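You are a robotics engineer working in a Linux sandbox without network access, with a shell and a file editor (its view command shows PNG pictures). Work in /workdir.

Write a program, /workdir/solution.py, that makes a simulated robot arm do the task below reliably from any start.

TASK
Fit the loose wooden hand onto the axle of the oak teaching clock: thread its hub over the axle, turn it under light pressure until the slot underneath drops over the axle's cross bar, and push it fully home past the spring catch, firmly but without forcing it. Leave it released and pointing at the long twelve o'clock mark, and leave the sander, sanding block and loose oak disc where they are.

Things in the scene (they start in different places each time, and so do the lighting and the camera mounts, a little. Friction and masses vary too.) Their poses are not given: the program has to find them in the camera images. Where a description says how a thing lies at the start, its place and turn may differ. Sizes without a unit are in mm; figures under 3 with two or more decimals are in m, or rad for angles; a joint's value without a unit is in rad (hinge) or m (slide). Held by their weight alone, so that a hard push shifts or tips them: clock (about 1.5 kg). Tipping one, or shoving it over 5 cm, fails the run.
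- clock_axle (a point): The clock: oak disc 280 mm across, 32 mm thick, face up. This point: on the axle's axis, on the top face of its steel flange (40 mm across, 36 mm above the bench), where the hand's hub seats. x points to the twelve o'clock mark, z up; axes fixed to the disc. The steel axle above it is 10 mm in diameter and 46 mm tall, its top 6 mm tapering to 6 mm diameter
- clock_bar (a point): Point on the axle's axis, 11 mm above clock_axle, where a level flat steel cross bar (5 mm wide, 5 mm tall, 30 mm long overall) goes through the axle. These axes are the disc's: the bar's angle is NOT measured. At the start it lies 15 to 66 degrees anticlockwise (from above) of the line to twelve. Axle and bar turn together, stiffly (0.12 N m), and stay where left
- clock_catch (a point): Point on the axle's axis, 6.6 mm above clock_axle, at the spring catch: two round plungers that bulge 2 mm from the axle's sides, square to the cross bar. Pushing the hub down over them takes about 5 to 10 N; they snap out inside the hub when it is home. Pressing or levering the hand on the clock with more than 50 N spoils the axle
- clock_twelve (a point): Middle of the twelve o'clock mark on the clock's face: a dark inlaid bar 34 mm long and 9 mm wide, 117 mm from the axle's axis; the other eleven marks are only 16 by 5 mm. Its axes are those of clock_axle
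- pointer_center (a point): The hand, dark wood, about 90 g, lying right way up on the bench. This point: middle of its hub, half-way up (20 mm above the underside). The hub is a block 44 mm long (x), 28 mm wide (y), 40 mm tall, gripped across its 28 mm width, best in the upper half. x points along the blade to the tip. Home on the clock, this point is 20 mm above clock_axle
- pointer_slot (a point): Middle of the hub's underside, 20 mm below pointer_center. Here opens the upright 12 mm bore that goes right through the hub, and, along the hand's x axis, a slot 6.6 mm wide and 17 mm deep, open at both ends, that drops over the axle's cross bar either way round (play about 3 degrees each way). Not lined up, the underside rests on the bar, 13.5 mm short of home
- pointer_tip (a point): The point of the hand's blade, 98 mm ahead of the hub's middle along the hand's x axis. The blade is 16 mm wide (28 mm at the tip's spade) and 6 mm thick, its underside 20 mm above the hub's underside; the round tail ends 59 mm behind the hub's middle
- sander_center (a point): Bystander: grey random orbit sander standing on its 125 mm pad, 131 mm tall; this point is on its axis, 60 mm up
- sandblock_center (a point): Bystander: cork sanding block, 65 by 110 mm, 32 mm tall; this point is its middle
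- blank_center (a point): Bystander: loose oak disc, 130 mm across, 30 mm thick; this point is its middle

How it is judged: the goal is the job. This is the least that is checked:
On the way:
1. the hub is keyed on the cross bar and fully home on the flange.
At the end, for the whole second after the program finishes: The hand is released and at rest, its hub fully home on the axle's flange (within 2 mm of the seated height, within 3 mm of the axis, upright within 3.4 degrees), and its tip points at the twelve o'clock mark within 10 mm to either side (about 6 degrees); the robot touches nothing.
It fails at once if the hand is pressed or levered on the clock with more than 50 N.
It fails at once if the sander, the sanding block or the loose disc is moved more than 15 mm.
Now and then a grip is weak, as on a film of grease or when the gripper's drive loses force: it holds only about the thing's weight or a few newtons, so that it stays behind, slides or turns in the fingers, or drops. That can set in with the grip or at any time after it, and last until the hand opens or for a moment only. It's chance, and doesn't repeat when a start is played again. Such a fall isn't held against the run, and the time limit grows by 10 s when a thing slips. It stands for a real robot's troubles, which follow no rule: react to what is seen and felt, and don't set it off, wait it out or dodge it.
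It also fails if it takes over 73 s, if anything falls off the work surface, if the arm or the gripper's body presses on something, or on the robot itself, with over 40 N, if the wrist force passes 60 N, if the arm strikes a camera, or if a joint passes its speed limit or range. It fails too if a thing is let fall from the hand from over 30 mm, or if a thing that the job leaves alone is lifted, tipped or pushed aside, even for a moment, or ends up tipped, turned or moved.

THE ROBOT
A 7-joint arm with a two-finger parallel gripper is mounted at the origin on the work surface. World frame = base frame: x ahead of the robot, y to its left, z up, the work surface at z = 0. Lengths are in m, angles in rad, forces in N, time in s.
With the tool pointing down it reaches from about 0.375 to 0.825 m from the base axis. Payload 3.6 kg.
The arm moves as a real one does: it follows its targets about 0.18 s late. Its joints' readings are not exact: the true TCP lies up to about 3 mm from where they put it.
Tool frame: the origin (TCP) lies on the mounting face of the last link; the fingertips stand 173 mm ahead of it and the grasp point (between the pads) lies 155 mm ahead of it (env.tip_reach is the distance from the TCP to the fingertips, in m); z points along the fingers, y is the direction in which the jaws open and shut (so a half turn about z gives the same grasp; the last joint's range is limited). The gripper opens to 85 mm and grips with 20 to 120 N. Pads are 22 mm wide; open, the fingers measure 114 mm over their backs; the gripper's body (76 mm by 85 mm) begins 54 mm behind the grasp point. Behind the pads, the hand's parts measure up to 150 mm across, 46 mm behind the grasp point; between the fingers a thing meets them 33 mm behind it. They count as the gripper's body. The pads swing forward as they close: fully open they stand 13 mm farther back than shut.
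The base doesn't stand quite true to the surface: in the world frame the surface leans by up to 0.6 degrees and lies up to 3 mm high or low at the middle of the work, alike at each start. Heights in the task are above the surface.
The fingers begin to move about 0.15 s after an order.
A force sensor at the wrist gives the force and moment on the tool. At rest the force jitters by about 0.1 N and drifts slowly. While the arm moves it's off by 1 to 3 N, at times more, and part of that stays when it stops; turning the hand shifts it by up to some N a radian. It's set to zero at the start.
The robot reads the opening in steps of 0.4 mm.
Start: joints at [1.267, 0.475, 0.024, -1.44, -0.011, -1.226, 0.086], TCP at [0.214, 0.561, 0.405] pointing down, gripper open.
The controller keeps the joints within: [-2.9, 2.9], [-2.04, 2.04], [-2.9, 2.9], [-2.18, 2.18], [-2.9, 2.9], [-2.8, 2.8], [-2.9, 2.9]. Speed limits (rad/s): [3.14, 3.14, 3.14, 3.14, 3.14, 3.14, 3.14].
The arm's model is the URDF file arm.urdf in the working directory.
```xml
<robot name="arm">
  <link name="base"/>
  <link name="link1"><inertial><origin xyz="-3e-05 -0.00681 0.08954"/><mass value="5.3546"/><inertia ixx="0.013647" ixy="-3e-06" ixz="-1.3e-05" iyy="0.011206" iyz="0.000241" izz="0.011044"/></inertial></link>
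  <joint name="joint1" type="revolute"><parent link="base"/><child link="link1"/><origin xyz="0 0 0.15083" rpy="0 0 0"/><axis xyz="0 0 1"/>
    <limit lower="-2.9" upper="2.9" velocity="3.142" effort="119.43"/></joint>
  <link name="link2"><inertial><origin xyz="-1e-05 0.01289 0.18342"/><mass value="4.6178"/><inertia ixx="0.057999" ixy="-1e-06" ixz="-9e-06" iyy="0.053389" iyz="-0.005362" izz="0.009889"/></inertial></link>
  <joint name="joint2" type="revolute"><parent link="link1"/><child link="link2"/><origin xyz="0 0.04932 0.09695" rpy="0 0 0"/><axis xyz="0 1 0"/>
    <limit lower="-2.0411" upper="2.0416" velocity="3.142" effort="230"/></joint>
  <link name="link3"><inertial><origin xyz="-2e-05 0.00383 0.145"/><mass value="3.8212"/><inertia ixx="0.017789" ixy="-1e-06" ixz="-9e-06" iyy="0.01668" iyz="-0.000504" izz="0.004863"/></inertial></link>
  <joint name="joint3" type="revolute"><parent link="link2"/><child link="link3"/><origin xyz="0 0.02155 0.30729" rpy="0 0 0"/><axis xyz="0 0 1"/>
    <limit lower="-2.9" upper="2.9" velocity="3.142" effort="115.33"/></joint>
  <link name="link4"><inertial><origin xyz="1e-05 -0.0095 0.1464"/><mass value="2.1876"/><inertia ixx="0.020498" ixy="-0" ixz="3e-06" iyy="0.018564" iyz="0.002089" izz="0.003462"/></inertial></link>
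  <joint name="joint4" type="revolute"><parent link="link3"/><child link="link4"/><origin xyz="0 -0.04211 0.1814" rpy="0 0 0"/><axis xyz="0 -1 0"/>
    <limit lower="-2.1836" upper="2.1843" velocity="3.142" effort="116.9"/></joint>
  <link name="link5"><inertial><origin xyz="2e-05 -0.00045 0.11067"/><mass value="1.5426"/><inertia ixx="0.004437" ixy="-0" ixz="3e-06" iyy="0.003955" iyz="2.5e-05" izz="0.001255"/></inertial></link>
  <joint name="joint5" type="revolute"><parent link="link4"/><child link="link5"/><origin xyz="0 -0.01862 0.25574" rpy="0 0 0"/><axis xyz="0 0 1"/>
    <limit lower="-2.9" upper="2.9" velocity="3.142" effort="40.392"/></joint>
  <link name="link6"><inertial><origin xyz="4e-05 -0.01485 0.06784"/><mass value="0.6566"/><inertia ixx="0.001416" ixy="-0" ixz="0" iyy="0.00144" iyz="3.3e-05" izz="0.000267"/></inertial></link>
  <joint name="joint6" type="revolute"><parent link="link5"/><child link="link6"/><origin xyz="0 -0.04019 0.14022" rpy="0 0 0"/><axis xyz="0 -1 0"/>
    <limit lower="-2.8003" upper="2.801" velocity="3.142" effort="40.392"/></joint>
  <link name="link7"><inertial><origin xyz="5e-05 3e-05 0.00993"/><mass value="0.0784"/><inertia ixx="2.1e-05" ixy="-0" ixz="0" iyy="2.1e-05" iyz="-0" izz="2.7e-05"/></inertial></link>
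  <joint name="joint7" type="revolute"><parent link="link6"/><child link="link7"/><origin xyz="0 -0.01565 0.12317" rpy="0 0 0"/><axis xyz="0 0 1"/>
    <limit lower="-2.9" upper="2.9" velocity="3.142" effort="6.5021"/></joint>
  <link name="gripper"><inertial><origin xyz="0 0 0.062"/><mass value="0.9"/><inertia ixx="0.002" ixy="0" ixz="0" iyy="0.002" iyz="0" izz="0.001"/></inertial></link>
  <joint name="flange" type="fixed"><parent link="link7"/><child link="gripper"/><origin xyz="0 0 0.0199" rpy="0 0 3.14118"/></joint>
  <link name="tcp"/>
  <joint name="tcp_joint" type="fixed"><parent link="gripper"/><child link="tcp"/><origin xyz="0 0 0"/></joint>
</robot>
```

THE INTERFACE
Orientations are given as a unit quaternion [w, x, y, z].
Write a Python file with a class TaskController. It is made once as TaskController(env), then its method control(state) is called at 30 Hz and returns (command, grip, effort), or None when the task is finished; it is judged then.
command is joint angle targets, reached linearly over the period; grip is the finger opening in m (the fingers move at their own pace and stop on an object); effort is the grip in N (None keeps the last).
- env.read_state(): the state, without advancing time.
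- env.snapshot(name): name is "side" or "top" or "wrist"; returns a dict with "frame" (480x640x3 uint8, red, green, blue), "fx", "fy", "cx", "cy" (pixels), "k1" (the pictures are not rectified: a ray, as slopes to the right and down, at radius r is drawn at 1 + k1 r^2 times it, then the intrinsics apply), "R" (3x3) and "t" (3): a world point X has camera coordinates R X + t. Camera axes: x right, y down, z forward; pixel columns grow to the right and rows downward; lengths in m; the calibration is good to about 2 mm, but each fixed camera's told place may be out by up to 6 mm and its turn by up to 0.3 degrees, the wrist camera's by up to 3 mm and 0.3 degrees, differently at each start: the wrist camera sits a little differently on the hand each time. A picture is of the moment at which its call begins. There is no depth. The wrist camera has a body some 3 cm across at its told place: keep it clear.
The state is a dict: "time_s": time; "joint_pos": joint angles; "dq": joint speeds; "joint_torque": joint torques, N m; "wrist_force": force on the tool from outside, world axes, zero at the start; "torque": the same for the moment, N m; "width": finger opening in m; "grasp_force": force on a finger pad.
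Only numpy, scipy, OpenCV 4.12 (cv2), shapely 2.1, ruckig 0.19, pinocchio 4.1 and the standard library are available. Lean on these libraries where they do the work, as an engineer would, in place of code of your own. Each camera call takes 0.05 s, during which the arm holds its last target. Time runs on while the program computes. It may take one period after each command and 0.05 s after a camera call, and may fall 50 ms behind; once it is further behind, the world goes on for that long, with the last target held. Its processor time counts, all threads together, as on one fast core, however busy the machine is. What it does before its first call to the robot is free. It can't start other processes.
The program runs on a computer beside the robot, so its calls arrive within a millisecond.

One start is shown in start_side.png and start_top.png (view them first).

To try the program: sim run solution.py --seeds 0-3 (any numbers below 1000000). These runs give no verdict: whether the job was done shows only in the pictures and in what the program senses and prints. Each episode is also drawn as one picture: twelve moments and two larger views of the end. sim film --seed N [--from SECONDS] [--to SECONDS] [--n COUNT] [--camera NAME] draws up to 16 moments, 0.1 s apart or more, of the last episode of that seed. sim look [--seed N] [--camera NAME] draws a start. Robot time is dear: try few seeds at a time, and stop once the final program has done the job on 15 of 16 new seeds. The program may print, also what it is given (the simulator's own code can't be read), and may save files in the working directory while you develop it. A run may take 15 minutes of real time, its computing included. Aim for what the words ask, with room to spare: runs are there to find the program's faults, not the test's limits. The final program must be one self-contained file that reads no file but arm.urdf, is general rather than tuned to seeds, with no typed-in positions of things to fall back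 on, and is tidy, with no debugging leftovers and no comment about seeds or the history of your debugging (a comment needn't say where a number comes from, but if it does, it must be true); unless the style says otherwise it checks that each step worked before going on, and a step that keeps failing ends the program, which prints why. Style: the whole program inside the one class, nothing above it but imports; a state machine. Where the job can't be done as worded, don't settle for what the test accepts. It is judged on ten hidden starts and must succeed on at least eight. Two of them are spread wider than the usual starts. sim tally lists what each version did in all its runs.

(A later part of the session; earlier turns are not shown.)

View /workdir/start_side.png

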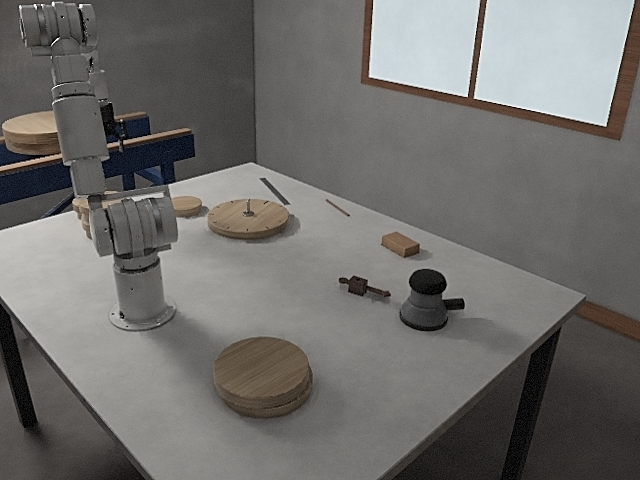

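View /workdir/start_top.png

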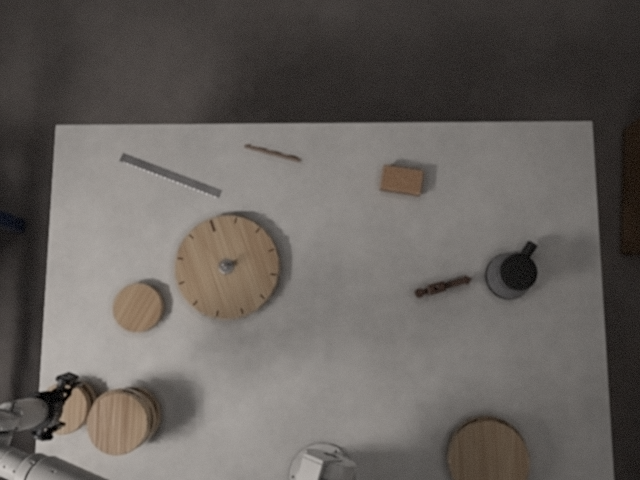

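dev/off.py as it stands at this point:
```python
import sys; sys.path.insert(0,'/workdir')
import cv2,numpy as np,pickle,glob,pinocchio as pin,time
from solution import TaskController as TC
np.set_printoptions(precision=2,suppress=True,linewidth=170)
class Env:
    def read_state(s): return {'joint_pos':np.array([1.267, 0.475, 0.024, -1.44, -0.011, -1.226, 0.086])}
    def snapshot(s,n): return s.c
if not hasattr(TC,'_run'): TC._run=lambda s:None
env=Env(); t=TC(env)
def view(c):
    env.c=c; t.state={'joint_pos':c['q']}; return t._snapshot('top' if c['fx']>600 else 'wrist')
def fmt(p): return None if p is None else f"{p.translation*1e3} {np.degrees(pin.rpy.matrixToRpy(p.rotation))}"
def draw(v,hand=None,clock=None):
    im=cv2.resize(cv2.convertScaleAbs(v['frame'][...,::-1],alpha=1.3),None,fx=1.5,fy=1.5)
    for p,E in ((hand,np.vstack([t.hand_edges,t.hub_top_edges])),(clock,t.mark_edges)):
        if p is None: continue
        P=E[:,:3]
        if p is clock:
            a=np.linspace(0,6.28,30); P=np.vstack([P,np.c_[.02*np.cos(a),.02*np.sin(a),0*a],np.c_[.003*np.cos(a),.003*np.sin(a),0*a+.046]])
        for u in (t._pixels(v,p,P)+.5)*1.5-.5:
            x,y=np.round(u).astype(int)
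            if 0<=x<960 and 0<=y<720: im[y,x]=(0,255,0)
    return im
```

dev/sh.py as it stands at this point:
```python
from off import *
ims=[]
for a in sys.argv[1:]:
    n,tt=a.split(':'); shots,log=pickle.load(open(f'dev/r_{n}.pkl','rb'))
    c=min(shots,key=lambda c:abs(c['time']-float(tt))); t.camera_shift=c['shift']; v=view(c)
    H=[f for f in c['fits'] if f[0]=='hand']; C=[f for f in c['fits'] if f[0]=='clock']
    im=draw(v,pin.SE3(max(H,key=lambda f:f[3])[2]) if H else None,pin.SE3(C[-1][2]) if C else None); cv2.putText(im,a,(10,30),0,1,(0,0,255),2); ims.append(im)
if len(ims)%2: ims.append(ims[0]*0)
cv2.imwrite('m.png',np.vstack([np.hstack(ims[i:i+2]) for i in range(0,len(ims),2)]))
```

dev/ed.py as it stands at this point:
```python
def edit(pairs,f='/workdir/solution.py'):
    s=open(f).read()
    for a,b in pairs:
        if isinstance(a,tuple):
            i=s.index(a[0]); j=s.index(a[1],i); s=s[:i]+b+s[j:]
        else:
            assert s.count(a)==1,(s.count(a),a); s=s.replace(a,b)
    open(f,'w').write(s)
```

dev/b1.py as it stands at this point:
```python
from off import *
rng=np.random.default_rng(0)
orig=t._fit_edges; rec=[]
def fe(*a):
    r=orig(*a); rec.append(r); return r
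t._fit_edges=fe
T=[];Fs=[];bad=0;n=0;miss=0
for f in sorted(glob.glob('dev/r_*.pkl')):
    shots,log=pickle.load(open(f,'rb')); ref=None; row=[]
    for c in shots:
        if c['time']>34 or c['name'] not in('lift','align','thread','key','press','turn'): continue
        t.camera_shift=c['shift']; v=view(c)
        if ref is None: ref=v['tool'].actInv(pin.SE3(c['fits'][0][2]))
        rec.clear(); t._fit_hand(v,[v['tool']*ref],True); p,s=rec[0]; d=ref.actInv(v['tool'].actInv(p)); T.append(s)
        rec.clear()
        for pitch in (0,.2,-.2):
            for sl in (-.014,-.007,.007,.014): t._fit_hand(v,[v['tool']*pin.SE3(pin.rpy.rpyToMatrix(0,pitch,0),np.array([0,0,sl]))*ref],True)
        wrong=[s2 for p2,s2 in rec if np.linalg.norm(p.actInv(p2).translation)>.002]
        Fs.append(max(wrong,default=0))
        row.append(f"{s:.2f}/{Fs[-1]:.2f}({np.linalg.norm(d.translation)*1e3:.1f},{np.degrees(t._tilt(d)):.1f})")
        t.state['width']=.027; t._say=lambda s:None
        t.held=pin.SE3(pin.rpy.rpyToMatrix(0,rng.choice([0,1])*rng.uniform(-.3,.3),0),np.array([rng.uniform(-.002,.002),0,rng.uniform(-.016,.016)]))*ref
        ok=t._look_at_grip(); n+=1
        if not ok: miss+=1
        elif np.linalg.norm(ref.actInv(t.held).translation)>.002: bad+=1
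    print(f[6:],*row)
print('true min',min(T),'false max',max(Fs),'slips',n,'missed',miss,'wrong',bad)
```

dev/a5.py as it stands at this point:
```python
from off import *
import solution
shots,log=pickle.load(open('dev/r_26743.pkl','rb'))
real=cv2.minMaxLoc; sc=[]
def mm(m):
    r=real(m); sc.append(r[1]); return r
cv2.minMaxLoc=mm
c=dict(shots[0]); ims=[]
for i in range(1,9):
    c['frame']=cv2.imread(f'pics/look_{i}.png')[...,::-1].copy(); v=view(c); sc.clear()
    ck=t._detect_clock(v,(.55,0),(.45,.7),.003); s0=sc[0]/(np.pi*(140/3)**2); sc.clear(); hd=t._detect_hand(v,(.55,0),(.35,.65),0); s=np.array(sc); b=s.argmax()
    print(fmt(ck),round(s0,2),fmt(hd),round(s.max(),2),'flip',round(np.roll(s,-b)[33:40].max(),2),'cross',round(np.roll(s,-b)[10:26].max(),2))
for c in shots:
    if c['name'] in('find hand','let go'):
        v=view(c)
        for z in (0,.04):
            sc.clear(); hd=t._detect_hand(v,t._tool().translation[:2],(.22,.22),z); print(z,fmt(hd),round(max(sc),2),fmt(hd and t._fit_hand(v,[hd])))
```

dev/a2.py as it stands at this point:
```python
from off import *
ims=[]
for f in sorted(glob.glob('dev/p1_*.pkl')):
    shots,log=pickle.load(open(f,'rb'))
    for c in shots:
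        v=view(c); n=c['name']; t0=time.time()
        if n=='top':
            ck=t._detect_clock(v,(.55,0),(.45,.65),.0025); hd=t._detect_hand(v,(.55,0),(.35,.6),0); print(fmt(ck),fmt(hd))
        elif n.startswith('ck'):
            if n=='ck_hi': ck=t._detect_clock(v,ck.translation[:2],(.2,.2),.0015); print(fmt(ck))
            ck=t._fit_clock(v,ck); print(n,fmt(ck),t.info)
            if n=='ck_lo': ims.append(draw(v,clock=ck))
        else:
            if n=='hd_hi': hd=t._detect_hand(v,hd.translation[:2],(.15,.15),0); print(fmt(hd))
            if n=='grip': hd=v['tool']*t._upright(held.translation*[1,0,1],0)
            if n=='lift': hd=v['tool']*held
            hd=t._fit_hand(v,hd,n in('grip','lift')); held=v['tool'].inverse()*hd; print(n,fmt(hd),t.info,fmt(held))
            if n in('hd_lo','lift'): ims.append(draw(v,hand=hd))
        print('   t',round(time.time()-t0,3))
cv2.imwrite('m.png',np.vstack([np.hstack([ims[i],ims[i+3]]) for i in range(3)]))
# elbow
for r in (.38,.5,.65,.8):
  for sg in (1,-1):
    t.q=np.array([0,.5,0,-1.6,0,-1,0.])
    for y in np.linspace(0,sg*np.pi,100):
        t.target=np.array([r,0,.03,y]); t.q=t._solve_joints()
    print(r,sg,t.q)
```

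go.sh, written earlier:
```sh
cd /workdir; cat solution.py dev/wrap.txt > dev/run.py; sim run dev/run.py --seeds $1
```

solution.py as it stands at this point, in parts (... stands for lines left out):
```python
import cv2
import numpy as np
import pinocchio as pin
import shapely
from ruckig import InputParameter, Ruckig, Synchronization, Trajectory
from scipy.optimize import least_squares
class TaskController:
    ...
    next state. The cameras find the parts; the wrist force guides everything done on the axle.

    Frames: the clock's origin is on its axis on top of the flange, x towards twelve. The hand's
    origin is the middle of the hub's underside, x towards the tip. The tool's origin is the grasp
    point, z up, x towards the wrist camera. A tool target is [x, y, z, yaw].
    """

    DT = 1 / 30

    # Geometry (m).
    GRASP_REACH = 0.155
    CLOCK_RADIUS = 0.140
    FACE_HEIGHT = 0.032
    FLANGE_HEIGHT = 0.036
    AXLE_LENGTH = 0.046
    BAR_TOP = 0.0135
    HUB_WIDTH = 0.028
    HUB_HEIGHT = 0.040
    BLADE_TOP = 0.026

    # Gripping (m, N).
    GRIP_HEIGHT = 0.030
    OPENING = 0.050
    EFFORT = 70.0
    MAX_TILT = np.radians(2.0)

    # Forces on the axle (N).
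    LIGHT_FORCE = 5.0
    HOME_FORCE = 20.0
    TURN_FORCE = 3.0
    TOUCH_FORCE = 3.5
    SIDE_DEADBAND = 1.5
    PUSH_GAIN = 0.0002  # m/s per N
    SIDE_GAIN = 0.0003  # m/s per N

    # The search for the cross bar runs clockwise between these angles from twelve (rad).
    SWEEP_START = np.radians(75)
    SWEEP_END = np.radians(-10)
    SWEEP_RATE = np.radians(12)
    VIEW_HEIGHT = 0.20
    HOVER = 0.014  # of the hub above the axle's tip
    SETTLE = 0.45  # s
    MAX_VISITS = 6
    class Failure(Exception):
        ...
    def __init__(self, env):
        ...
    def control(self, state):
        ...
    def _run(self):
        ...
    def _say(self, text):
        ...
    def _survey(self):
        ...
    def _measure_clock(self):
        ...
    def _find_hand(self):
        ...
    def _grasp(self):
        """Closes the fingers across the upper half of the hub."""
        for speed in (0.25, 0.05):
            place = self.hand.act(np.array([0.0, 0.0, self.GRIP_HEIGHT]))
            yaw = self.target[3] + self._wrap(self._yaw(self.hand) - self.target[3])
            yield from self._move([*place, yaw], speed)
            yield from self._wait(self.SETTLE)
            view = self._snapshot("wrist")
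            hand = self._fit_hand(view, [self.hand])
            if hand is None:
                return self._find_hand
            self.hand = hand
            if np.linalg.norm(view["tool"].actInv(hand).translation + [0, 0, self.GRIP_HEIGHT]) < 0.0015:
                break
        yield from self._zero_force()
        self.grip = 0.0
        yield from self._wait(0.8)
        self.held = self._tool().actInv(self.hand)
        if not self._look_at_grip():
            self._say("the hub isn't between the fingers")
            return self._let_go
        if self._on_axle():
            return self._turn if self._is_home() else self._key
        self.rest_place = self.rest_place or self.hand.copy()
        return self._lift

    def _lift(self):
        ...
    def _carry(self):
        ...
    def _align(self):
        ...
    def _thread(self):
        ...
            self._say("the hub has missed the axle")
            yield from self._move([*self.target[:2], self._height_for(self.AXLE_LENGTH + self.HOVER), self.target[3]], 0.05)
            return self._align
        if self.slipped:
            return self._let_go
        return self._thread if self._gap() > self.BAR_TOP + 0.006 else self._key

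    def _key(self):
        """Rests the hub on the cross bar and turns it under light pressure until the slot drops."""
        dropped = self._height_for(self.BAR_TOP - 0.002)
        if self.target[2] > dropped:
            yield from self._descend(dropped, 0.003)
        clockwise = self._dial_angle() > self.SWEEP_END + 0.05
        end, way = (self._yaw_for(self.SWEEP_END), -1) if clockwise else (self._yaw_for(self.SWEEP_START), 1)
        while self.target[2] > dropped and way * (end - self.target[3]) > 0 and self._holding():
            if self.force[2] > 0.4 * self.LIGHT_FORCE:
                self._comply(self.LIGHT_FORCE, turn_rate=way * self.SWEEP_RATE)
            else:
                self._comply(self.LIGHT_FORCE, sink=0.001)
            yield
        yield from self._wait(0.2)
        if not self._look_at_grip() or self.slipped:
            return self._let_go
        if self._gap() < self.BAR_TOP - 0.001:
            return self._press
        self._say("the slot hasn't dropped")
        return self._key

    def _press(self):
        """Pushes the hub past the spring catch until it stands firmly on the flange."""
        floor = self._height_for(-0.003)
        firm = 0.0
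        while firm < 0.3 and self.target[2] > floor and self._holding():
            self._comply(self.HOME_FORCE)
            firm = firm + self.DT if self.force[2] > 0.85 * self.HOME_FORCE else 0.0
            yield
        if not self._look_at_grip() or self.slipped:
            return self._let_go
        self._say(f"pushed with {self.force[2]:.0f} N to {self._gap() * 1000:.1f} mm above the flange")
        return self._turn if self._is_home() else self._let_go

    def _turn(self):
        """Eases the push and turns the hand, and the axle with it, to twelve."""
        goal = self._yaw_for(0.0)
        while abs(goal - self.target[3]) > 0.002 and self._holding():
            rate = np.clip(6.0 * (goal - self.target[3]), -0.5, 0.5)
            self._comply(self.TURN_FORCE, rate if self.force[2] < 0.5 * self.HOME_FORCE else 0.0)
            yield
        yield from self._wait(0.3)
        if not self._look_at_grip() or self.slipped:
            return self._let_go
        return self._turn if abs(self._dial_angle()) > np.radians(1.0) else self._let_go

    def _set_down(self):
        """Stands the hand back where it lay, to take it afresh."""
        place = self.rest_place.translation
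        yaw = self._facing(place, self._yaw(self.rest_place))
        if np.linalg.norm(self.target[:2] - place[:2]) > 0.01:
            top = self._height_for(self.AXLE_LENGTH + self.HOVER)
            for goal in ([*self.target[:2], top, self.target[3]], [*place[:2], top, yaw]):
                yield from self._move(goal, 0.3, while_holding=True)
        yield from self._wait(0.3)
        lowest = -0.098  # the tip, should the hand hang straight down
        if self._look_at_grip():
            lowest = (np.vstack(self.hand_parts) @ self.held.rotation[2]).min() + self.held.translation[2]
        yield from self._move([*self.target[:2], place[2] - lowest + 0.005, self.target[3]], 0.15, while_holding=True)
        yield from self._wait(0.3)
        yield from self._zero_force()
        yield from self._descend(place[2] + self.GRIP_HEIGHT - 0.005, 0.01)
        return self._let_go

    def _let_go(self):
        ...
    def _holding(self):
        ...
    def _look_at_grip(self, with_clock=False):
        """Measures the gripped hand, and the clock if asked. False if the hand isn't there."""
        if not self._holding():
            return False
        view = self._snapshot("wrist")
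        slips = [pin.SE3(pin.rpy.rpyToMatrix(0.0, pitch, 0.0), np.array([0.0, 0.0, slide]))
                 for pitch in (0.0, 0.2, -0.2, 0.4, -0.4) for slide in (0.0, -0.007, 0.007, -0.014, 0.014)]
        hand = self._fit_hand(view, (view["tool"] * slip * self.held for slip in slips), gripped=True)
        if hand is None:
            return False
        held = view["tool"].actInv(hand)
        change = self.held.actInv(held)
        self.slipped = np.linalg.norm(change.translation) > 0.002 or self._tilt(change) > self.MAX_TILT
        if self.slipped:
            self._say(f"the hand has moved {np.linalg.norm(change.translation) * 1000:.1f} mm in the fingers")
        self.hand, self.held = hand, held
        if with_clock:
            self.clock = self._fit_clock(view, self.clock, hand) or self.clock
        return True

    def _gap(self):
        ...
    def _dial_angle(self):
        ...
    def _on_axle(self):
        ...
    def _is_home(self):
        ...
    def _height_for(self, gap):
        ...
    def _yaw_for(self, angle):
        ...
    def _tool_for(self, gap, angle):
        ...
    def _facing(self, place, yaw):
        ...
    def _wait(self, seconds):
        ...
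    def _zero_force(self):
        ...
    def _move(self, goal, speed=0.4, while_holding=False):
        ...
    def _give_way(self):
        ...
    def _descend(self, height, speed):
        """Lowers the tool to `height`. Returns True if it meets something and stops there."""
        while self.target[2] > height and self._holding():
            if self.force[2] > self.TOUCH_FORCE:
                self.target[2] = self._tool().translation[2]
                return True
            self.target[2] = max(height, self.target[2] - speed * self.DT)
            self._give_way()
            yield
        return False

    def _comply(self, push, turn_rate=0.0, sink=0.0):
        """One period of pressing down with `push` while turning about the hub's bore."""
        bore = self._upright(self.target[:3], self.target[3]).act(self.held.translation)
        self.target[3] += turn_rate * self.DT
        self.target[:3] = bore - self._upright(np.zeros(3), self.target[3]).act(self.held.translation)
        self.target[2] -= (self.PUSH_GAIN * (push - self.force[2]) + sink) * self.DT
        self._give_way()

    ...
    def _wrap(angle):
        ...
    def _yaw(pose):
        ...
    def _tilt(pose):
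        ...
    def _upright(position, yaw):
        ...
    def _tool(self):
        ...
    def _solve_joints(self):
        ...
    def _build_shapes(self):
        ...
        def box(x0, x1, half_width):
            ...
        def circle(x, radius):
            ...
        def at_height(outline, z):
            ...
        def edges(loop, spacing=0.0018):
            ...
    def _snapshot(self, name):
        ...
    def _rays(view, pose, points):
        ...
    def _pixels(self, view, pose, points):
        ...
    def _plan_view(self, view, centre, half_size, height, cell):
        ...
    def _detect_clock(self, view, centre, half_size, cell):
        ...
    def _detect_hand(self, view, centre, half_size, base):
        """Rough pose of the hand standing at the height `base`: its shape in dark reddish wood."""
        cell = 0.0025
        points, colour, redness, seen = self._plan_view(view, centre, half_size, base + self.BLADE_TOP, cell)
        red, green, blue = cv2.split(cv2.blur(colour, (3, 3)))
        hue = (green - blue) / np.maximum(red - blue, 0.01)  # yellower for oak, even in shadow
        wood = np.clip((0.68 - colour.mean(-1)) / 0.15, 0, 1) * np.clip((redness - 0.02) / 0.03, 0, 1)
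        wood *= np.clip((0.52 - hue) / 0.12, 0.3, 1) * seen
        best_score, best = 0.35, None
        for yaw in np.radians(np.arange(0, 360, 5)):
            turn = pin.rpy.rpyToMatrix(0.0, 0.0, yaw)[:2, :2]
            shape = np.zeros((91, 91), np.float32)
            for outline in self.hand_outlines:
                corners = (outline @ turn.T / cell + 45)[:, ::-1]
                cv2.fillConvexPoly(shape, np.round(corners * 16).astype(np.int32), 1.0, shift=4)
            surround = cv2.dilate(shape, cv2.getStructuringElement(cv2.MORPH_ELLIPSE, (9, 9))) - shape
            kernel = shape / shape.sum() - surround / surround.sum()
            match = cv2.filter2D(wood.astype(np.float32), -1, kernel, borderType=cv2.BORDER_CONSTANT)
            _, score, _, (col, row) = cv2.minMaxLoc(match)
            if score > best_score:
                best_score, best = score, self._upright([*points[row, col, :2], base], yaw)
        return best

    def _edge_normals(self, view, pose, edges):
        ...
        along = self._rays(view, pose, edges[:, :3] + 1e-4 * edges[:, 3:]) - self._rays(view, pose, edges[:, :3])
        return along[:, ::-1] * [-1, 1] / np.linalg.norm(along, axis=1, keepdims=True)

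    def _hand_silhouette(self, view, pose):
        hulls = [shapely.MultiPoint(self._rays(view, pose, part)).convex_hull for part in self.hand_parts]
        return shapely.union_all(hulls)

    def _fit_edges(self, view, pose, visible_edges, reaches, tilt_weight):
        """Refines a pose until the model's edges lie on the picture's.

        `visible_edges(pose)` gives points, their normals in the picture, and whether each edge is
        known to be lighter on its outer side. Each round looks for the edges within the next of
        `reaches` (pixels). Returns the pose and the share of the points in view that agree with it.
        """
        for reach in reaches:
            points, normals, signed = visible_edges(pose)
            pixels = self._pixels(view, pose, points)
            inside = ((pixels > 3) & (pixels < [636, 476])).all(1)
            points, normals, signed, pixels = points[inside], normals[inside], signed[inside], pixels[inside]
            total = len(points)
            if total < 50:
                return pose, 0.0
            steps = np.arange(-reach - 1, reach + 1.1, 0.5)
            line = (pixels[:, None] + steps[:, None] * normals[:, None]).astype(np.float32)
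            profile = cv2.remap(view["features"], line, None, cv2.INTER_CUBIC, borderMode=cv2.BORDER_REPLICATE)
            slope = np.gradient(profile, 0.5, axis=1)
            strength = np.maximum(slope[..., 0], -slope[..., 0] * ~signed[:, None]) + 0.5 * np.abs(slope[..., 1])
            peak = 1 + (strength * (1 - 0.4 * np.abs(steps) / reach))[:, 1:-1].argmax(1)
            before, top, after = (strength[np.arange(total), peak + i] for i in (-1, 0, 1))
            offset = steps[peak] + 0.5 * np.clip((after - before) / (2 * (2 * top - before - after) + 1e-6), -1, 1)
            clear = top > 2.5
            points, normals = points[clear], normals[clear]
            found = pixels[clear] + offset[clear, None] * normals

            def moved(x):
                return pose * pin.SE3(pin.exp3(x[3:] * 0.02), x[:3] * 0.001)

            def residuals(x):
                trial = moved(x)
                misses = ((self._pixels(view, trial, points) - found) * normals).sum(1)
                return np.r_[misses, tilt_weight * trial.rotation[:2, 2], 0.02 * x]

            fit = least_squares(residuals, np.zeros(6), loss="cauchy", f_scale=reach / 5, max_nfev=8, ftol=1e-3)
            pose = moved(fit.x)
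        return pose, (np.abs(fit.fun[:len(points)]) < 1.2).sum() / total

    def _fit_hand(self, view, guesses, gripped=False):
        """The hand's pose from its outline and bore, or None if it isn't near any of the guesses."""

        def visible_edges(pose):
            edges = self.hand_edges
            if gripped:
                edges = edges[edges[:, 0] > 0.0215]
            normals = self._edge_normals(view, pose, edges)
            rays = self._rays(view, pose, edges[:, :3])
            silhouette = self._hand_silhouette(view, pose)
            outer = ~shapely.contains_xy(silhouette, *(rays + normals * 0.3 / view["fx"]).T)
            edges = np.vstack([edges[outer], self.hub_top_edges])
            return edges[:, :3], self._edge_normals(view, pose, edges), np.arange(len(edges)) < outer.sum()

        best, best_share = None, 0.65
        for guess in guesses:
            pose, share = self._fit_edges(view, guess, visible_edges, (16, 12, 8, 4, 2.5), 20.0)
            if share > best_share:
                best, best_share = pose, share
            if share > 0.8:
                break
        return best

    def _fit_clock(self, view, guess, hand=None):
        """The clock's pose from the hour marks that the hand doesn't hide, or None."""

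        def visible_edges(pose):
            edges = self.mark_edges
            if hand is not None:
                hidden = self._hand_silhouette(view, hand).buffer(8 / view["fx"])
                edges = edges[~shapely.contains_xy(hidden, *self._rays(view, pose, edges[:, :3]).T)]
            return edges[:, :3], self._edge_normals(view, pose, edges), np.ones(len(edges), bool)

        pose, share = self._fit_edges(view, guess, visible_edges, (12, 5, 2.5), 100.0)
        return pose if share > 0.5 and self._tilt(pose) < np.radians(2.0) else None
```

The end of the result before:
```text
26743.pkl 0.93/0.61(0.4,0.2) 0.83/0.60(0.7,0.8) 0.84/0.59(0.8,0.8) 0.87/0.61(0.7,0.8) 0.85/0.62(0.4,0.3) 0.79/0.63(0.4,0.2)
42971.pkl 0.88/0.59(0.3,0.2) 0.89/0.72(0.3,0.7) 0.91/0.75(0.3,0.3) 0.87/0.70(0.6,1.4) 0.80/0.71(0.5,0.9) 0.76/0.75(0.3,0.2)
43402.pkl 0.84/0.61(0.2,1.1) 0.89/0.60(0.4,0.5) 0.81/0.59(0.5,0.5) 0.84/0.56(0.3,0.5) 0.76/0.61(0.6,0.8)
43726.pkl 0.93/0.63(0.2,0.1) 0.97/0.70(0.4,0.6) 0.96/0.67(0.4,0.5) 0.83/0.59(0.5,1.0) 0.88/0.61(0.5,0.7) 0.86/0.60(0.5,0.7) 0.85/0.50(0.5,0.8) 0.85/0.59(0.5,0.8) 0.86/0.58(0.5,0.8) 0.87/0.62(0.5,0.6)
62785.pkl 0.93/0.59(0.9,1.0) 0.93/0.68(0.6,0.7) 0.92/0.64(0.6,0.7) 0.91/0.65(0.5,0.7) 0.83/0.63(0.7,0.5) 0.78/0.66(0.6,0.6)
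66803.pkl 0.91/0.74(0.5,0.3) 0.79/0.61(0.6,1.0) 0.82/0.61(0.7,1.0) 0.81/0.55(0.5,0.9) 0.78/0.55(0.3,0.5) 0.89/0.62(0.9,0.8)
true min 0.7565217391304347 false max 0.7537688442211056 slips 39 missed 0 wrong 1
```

```bash
cd /workdir; cat > dev/b2.py <<'E'
from off import *
# mean edge profile offsets per edge group at the fitted pose
res={}
for f in sorted(glob.glob('dev/r_*.pkl')):
    shots,log=pickle.load(open(f,'rb')); ref=None
    for c in shots:
        if c['time']>34 or c['name'] not in('lift','align','thread','key','press','turn'): continue
        t.camera_shift=c['shift']; v=view(c)
        if ref is None: ref=v['tool'].actInv(pin.SE3(c['fits'][0][2]))
        vis=[]; o=TC._fit_edges
        t._fit_edges=lambda v,p,ve,r,w:(vis.append(ve),o(t,v,p,ve,r,w))[1]
        p=t._fit_hand(v,[v['tool']*ref],True); P,N,S=vis[0](p); px=t._pixels(v,p,P); st=np.arange(-4,4.1,.25)
        pr=cv2.remap(v['features'],(px[:,None]+st[:,None]*N[:,None]).astype(np.float32),None,cv2.INTER_CUBIC); sl=np.gradient(pr,.25,axis=1)
        sg=np.maximum(sl[...,0],-sl[...,0]*~S[:,None])+.5*np.abs(sl[...,1]); off=st[sg.argmax(1)]
        for q,x,o_,s in zip(P,px,off,sg.max(1)):
            if not(3<x[1]<476): continue
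            k=('spade' if q[0]>.074 and (abs(abs(q[1])-.008)>1e-6) else 'blade' if q[0]>.0225 else 'front' if q[0]>.02 else 'rear' if q[0]<-.02 else 'bore')
            k+=f" z{q[2]*1e3:.0f}"+(' L' if q[1]>0 else ' R')*(k in('blade','spade'))+((' F' if q[0]>0 else ' B') if k=='bore' else '')
            res.setdefault(k,[]).append((o_,s))
for k in sorted(res):
    a=np.array(res[k]); print(k,len(a),'off',np.percentile(a[:,0],[10,25,50,75,90]),'str',np.percentile(a[:,1],[10,50]),'agree',np.mean(np.abs(a[:,0])<1.2).round(2))
E
python3 dev/b2.py; python3 dev/sh.py 42971:30.3 26743:16.7; python3 -c "
import cv2; m=cv2.imread('/workdir/m.png'); cv2.imwrite('/workdir/m.png',cv2.resize(cv2.hconcat([m[330:720,280:600],m[330:720,1220:1540]]),None,fx=2.5,fy=2.5,interpolation=cv2.INTER_CUBIC))"
```

View /workdir/m.png

```text
blade z20 R 946 off [-0.5  -0.25  0.    0.    0.25] str [19.25 35.76] agree 0.97
blade z26 L 1035 off [-0.75 -0.5  -0.25  0.    0.25] str [16.29 29.56] agree 0.94
blade z26 R 1036 off [-0.5  -0.25  0.    0.    0.25] str [20.75 35.76] agree 0.97
bore z40 B 936 off [-2.25 -1.    0.    1.    2.5 ] str [4.14 6.86] agree 0.54
bore z40 F 936 off [-2.   -0.75  0.    0.75  1.25] str [ 7.22 15.87] agree 0.68
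front z0 156 off [-0.5  -0.25  0.    0.25  0.75] str [10.48 21.16] agree 0.9
front z40 1404 off [-2.75 -1.   -0.25  0.25  2.  ] str [4.05 7.75] agree 0.62
rear z40 1404 off [-1.75 -0.75  0.    0.25  0.75] str [ 7.57 14.9 ] agree 0.76
spade z20 R 195 off [-0.25  0.    0.25  0.5   0.75] str [26.17 37.52] agree 0.97
spade z26 L 469 off [-0.25  0.    0.5   0.75  1.25] str [20.1  30.94] agree 0.8
spade z26 R 302 off [0.   0.25 0.5  0.75 1.25] str [24.39 35.09] agree 0.86
```

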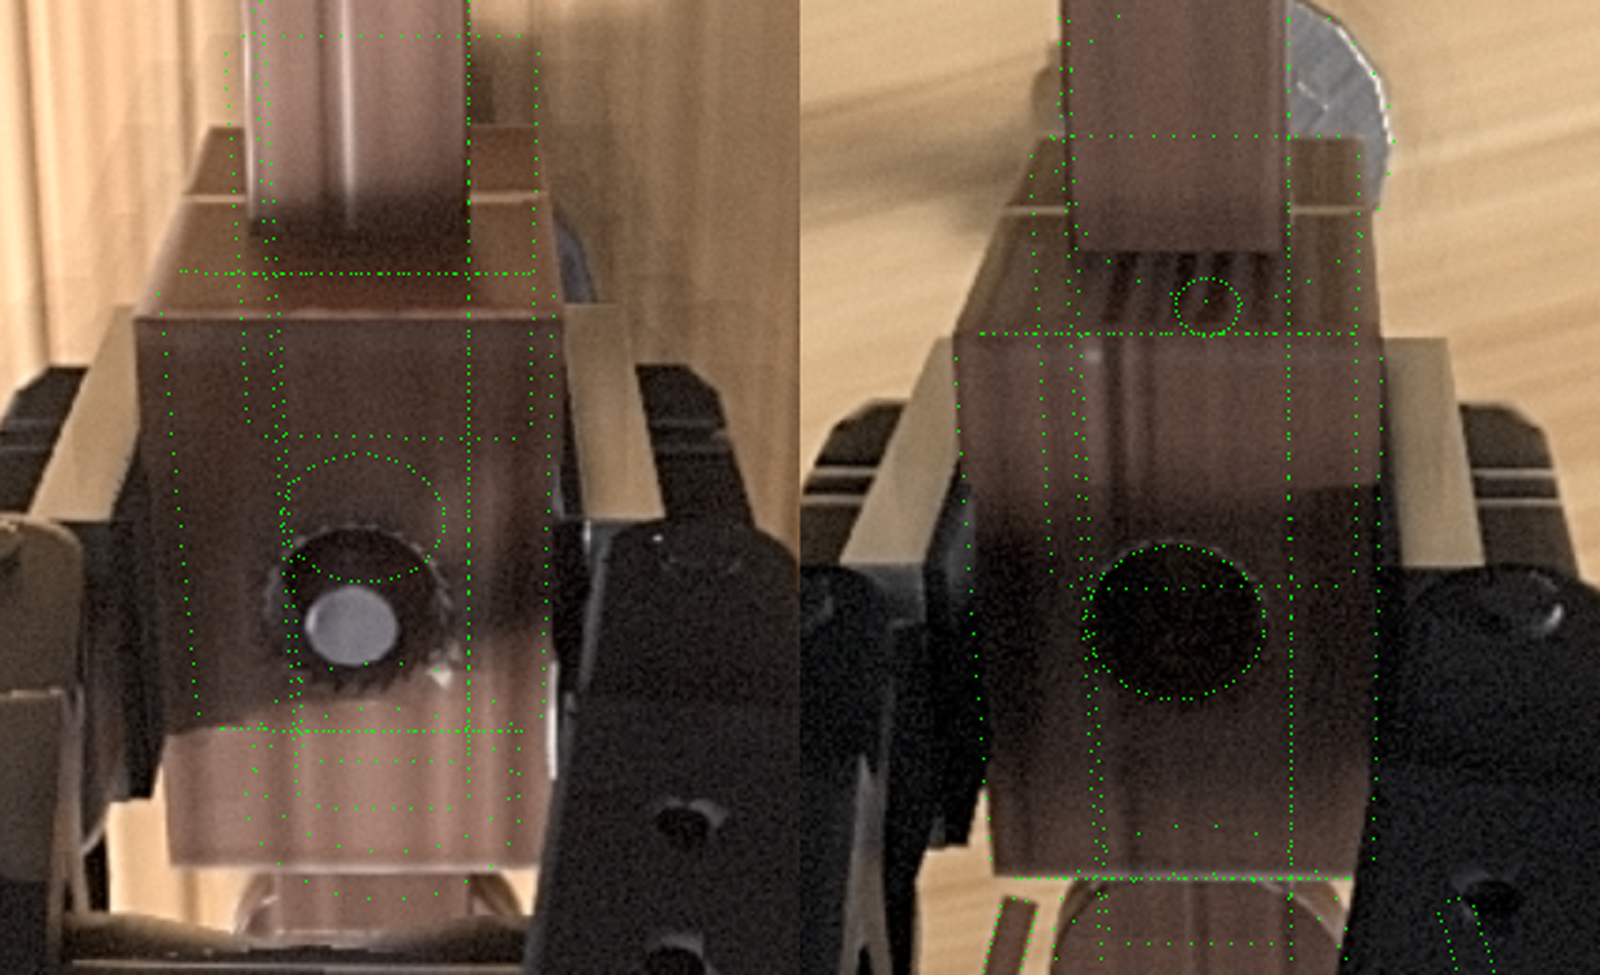

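```bash
cd /workdir; python3 - <<'E'
import sys; sys.path.insert(0,'dev')
from ed import edit
edit([
(("    def _fit_edges","    def _fit_hand"),'''    def _edge_offsets(self, view, pixels, normals, signed, reach):
        """Distance from each pixel, along its normal, to the strongest edge within reach; NaN for none."""
        steps = np.arange(-reach - 1, reach + 1.1, 0.5)
        line = (pixels[:, None] + steps[:, None] * normals[:, None]).astype(np.float32)
        profile = cv2.remap(view["features"], line, None, cv2.INTER_CUBIC, borderMode=cv2.BORDER_REPLICATE)
        light, tint = np.moveaxis(np.gradient(profile, 0.5, axis=1), -1, 0)
        strength = np.maximum(light, -light * ~signed[:, None]) + 0.5 * np.abs(tint)
        peak = 1 + (strength * (1 - 0.4 * np.abs(steps) / reach))[:, 1:-1].argmax(1)
        before, top, after = (strength[np.arange(len(peak)), peak + i] for i in (-1, 0, 1))
        fraction = np.clip((after - before) / (2 * (2 * top - before - after) + 1e-6), -1, 1)
        return np.where(top > 2.5, steps[peak] + 0.5 * fraction, np.nan)

    def _fit_edges(self, view, pose, visible_edges, reaches, level_weights):
        """Refines a pose until the model's edges lie on the picture's.

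        `visible_edges(pose)` gives points, their normals in the picture, and whether each edge is
        known to be lighter on its outer side. Each round looks for the edges within the next of
        `reaches` (pixels). `level_weights` pull the pose's x and y axes level. Returns the pose and
        the share of the points in view that lie on the strongest edge near them.
        """
        for reach in (*reaches, None):
            points, normals, signed = visible_edges(pose)
            pixels = self._pixels(view, pose, points)
            inside = ((pixels > 3) & (pixels < [636, 476])).all(1)
            if inside.sum() < 50:
                return pose, 0.0
            points, normals, signed, pixels = (a[inside] for a in (points, normals, signed, pixels))
            offsets = self._edge_offsets(view, pixels, normals, signed, reach or 8)
            if reach is None:
                return pose, np.mean(np.abs(offsets) < 1.5)
            found = pixels + offsets[:, None] * normals

            def moved(x):
                return pose * pin.SE3(pin.exp3(x[3:] * 0.02), x[:3] * 0.001)

            def residuals(x):
                trial = moved(x)
                misses = np.nan_to_num(((self._pixels(view, trial, points) - found) * normals).sum(1))
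                cauchy = np.sign(misses) * reach / 5 * np.sqrt(np.log1p((misses * 5 / reach) ** 2))
                return np.r_[cauchy, level_weights * trial.rotation[2, :2], 0.02 * x]

            pose = moved(least_squares(residuals, np.zeros(6), max_nfev=8, ftol=1e-3).x)

'''),
("(16, 12, 8, 4, 2.5), 20.0)","(16, 12, 8, 4, 2.5), level_weights)"),
("        best, best_share = None, 0.65\n","        level_weights = np.array([20.0, 600.0 if gripped else 20.0])\n        best, best_share = None, 0.6\n"),
("(12, 5, 2.5), 100.0)","(12, 5, 2.5), np.full(2, 100.0))"),
(("    def _key(self)","    def _set_down"),'''    def _key(self):
        """Rests the hub on the cross bar and turns it under light pressure until the slot drops."""
        dropped = self._height_for(self.BAR_TOP - 0.002)
        yield from self._descend(dropped, 0.003)
        clockwise = self._dial_angle() > self.SWEEP_END + 0.05
        end, way = (self._yaw_for(self.SWEEP_END), -1) if clockwise else (self._yaw_for(self.SWEEP_START), 1)
        while self._tool().translation[2] > dropped and way * (end - self.target[3]) > 0 and self._holding():
            if self.force[2] > 0.5 * self.LIGHT_FORCE:
                self._swivel(way * self.SWEEP_RATE)
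            else:
                self.target[2] -= 0.0015 * self.DT
            self._push(self.LIGHT_FORCE)
            yield
        yield from self._wait(0.2)
        if not self._look_at_grip() or self.slipped:
            return self._let_go
        if self._gap() < self.BAR_TOP - 0.0015:
            return self._press
        self._say("the slot hasn't dropped")
        return self._key

    def _press(self):
        """Pushes the hub past the spring catch until it stands firmly on the flange."""
        floor = self._height_for(-0.003)
        firm = 0.0
        while firm < 0.3 and self._tool().translation[2] > floor and self._holding():
            self._push(self.HOME_FORCE)
            firm = firm + self.DT if self.force[2] > 0.85 * self.HOME_FORCE else 0.0
            yield
        if not self._look_at_grip() or self.slipped:
            return self._let_go
        self._say(f"pushed with {self.force[2]:.0f} N to {self._gap() * 1000:.1f} mm above the flange")
        return self._turn if self._is_home() else self._let_go

    def _turn(self):
        """Turns the hand, and the axle with it, a little past twelve, then back into the slot's play
        so that nothing springs when the fingers open."""
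        self.target[2] = self._tool().translation[2]
        twelve = self._yaw_for(0.0)
        for goal in (twelve + np.sign(twelve - self.target[3]) * self.SLOT_PLAY, twelve):
            while abs(goal - self.target[3]) > 0.002 and self._holding():
                self._swivel(np.clip(10.0 * (goal - self.target[3]), -0.5, 0.5))
                self._give_way()
                yield
            yield from self._wait(0.3)
        if not self._look_at_grip() or self.slipped:
            return self._let_go
        return self._turn if abs(self._dial_angle()) > np.radians(1.5) else self._let_go

'''),
("    TURN_FORCE = 3.0\n    TOUCH_FORCE = 3.5\n","    TOUCH_FORCE = 3.0\n"),
("    BAR_TOP = 0.0135\n","    BAR_TOP = 0.0135\n    SLOT_PLAY = np.radians(3.0)\n"),
("# Geometry (m).","# Geometry (m, rad)."),
("                self.target[2] = self._tool().translation[2]\n                return True","                self.target[2] += max(0.0, speed - 0.003) * self.LAG\n                return True"),
("    DT = 1 / 30\n","    DT = 1 / 30\n    LAG = 0.18  # s, of the arm behind its targets\n"),
(("    def _comply","        self._give_way()\n\0"),"") if 0 else ("    def _comply(self, push, turn_rate=0.0, sink=0.0):\n        \"\"\"One period of pressing down with `push` while turning about the hub's bore.\"\"\"","    def _swivel(self, turn_rate):\n        \"\"\"One period of turning about the hub's bore.\"\"\""),
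('''        self.target[2] -= (self.PUSH_GAIN * (push - self.force[2]) + sink) * self.DT
''','''
    def _push(self, force):
        """One period of pressing down. It only backs off from a clear excess, for the joints' friction
        would have to be wound up the other way first."""
        error = np.clip(self.force[2], force, force + 4.0) - self.force[2]
        self.target[2] -= self.PUSH_GAIN * error * self.DT
'''),
("        self.held = self._tool().actInv(self.hand)\n","        self.held = self._tool().actInv(self.hand)\n        self.held = self._upright(self.held.translation * [1, 0, 1], 0.0)\n"),
("self._tilt(change) > self.MAX_TILT","self._tilt(change) > self.MAX_TILT"),
])
edit([("'hand' if tw<50","'hand' if tw[0]<50")],'dev/wrap.txt')
E
python3 dev/b1.py; python3 dev/a5.py | tail -14; python3 dev/a2.py 2>&1 | head -3
```

```text
26743.pkl 0.91/0.65(0.4,0.2) 0.84/0.59(0.5,0.6) 0.84/0.58(0.5,0.5) 0.87/0.59(0.6,0.8) 0.88/0.61(0.3,0.2) 0.78/0.63(0.4,0.2)
42971.pkl 0.85/0.59(0.3,0.2) 0.91/0.69(0.4,0.7) 0.89/0.66(0.5,0.7) 0.87/0.66(0.5,1.2) 0.84/0.65(0.5,0.8) 0.73/0.69(0.3,0.3)
43402.pkl 0.85/0.52(0.3,1.1) 0.93/0.59(0.4,0.5) 0.85/0.58(0.4,0.5) 0.79/0.54(0.3,0.2) 0.71/0.59(0.3,0.2)
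43726.pkl 0.96/0.61(0.2,0.1) 0.97/0.67(0.4,0.5) 0.95/0.63(0.4,0.5) 0.85/0.55(0.5,0.6) 0.87/0.64(0.6,0.7) 0.85/0.61(0.6,0.7) 0.87/0.60(0.6,0.6) 0.85/0.61(0.6,0.7) 0.84/0.64(0.6,0.8) 0.88/0.62(0.5,0.6)
62785.pkl 0.97/0.53(0.4,0.2) 0.89/0.68(0.5,0.4) 0.89/0.64(0.5,0.4) 0.89/0.62(0.4,0.3) 0.84/0.58(0.7,0.5) 0.74/0.62(0.5,0.4)
66803.pkl 0.86/0.61(0.6,0.7) 0.85/0.59(0.5,0.9) 0.81/0.58(0.5,0.7) 0.85/0.61(0.5,0.9) 0.77/0.59(0.5,0.7) 0.81/0.58(0.9,0.7)
true min 0.7070707070707071 false max 0.6939655172413793 slips 39 missed 0 wrong 0
0 [ 522.42 -257.21    0.  ] [   0.    0. -125.] 0.81 [ 522.05 -256.2    -2.07] [  -0.6    -0.86 -122.98]
0.04 [ 512.42 -264.71   40.  ] [   0.    0. -125.] 0.6 [ 522.04 -256.2    -2.11] [  -0.62   -0.9  -122.99]
0 [539.3   40.91   0.  ] [ 0. -0. 55.] 0.59 None
0.04 [541.8   40.91  40.  ] [ 0. -0. 55.] 0.67 [541.    39.44  33.93] [ 0.51  0.44 56.87]
0 [527.07  20.76   0.  ] [ 0. -0. 55.] 0.61 None
0.04 [542.07  40.76  40.  ] [ 0. -0. 55.] 0.65 [541.05  39.39  33.89] [ 0.43  0.38 56.58]
0 [527.23  20.76   0.  ] [ 0. -0. 55.] 0.61 None
0.04 [542.23  40.76  40.  ] [ 0. -0. 55.] 0.66 [541.25  39.48  33.86] [ 0.38  0.48 56.3 ]
0 [527.13  19.02   0.  ] [ 0. -0. 55.] 0.62 None
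0.04 [542.13  41.52  40.  ] [ 0. -0. 55.] 0.65 [541.3  39.5  33.8] [ 0.45  0.34 55.93]
0 [527.49  20.92   0.  ] [ 0. -0. 55.] 0.62 None
0.04 [542.49  40.92  40.  ] [ 0. -0. 55.] 0.65 [541.43  39.52  33.95] [ 0.43  0.39 55.72]
0 [519.91  33.31   0.  ] [ 0. -0. 25.] 0.64 None
0.04 [542.41  40.81  40.  ] [ 0. -0. 25.] 0.72 [542.17  40.42  34.09] [ 0.51  0.58 25.93]
[532.5  47.5  36. ] [ 0. -0. 24.] [ 515. -240.    0.] [   0.    0. -125.]
   t 0.614
[545.5  39.5  36. ] [ 0. -0. 24.]
```

```bash
cd /workdir; python3 - <<'E'
import sys; sys.path.insert(0,'dev')
from ed import edit
edit([
(("        best, best_share = None, 0.6\n","        return best\n\n    def _fit_clock"),'''        best, best_score = None, 0.55
        for guess in guesses:
            pose, share = self._fit_edges(view, guess, visible_edges, (16, 12, 8, 4, 2.5), level_weights)
            score = share - min(0.5 * self._tilt(pose), 0.1)  # a tilted pose needs more evidence
            if score > best_score:
                best, best_score = pose, score
            if score > 0.72:
                break
'''),
("MAX_TILT = np.radians(2.0)","MAX_TILT = np.radians(2.5)"),
])
E
python3 dev/b1.py | tail -1; rm dev/r_*; bash dev/go.sh 3-8
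```

```text
true min 0.7070707070707071 false max 0.6939655172413793 slips 39 missed 0 wrong 1
seed 3: ran (37.36 s, 0.76 s of it while the program computed)
  peaks (forces smoothed over 0.04 s; joint_speed as a share of its limit): {'wrist_N': 19.44, 'joint_speed': 0.58}
  printed:
      0.0 s  survey
      0.0 s  measure clock
      5.5 s  find hand
      7.9 s  grasp
     11.4 s  lift
     12.2 s  carry
     16.5 s  align
     17.4 s  thread
     21.2 s  key
     27.9 s  press
     32.2 s  pushed with 20 N to -0.3 mm above the flange
     32.2 s  turn
     34.1 s  let go
     36.0 s  done: -0.3 mm above the flange, tilted 0.3 deg, 0.1 deg from twelve
    log 43726 shift [1.57159051 0.09274696 0.        ]
seed 4: ran (33.22 s, 1.55 s of it while the program computed)
  peaks (forces smoothed over 0.04 s; joint_speed as a share of its limit): {'wrist_N': 22.33, 'joint_speed': 0.58}
  printed:
      0.0 s  survey
      0.0 s  measure clock
      5.7 s  find hand
      7.2 s  grasp
     10.1 s  lift
     10.9 s  carry
     13.6 s  align
     14.0 s  thread
     17.7 s  key
     22.3 s  press
     26.5 s  pushed with 20 N to -0.2 mm above the flange
     26.5 s  turn
     29.3 s  let go
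     31.9 s  done: -0.2 mm above the flange, tilted 0.5 deg, 0.1 deg from twelve
    log 42971 shift [1.85232571 0.05597258 0.        ]
seed 5: ran (37.24 s, 0.76 s of it while the program computed)
  peaks (forces smoothed over 0.04 s; joint_speed as a share of its limit): {'wrist_N': 17.86, 'joint_speed': 0.58}
  printed:
      0.0 s  survey
      0.0 s  measure clock
      5.4 s  find hand
      7.6 s  grasp
     10.5 s  lift
     11.2 s  carry
     15.5 s  align
     16.5 s  thread
     20.2 s  key
     28.1 s  press
     32.3 s  pushed with 18 N to -0.5 mm above the flange
     32.3 s  turn
     34.1 s  let go
     35.9 s  done: -0.6 mm above the flange, tilted 0.6 deg, -0.1 deg from twelve
    log 43402 shift [ 3.57930607 -0.7773335   0.        ]
seed 6: ran (32.87 s, 0.88 s of it while the program computed)
  peaks (forces smoothed over 0.04 s; joint_speed as a share of its limit): {'wrist_N': 20.53, 'joint_speed': 0.75}
  printed:
      0.0 s  survey
      0.0 s  measure clock
      5.8 s  find hand
      8.4 s  grasp
     11.3 s  lift
     12.0 s  carry
     15.0 s  align
     15.4 s  thread
     19.1 s  key
     22.1 s  press
     26.2 s  pushed with 20 N to -1.1 mm above the flange
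     26.2 s  turn
     29.7 s  let go
     31.5 s  done: -0.3 mm above the flange, tilted 0.8 deg, 0.0 deg from twelve
    log 66803 shift [ 1.29593992 -0.82803509  0.        ]
seed 7: ran (34.36 s, 0.84 s of it while the program computed)
  peaks (forces smoothed over 0.04 s; joint_speed as a share of its limit): {'wrist_N': 19.91, 'joint_speed': 0.79}
  printed:
      0.0 s  survey
      0.0 s  measure clock
      5.6 s  find hand
      7.7 s  grasp
     10.6 s  lift
     11.4 s  carry
     14.1 s  align
     15.1 s  thread
     18.8 s  key
     24.4 s  press
     28.8 s  pushed with 20 N to -0.5 mm above the flange
     28.8 s  turn
     31.2 s  let go
     33.0 s  done: 0.1 mm above the flange, tilted 1.0 deg, -0.1 deg from twelve
    log 48057 shift [1.09900421 0.72594335 0.        ]
seed 8: ran (32.71 s, 0.74 s of it while the program computed)
  peaks (forces smoothed over 0.04 s; joint_speed as a share of its limit): {'wrist_N': 22.3, 'joint_speed': 0.58}
  printed:
      0.0 s  survey
      0.0 s  measure clock
      5.5 s  find hand
      7.7 s  grasp
     10.5 s  lift
     11.3 s  carry
     14.4 s  align
     14.9 s  thread
     18.6 s  key
     22.1 s  press
     26.3 s  pushed with 21 N to -0.4 mm above the flange
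     26.3 s  turn
     29.5 s  the hand has moved 1.2 mm in the fingers
     29.5 s  let go
     31.4 s  done: 0.1 mm above the flange, tilted 0.9 deg, -0.4 deg from twelve
    log 76195 shift [0.71561538 0.76044044 0.        ]
seed 3 drawn, picture: /workdir/pics/film_16_3.png
seed 4 drawn, picture: /workdir/pics/film_16_4.png
seed 5 drawn, picture: /workdir/pics/film_16_5.png
seed 6 drawn, picture: /workdir/pics/film_16_6.png
seed 7 drawn, picture: /workdir/pics/film_16_7.png
seed 8 drawn, picture: /workdir/pics/film_16_8.png
6 run
```

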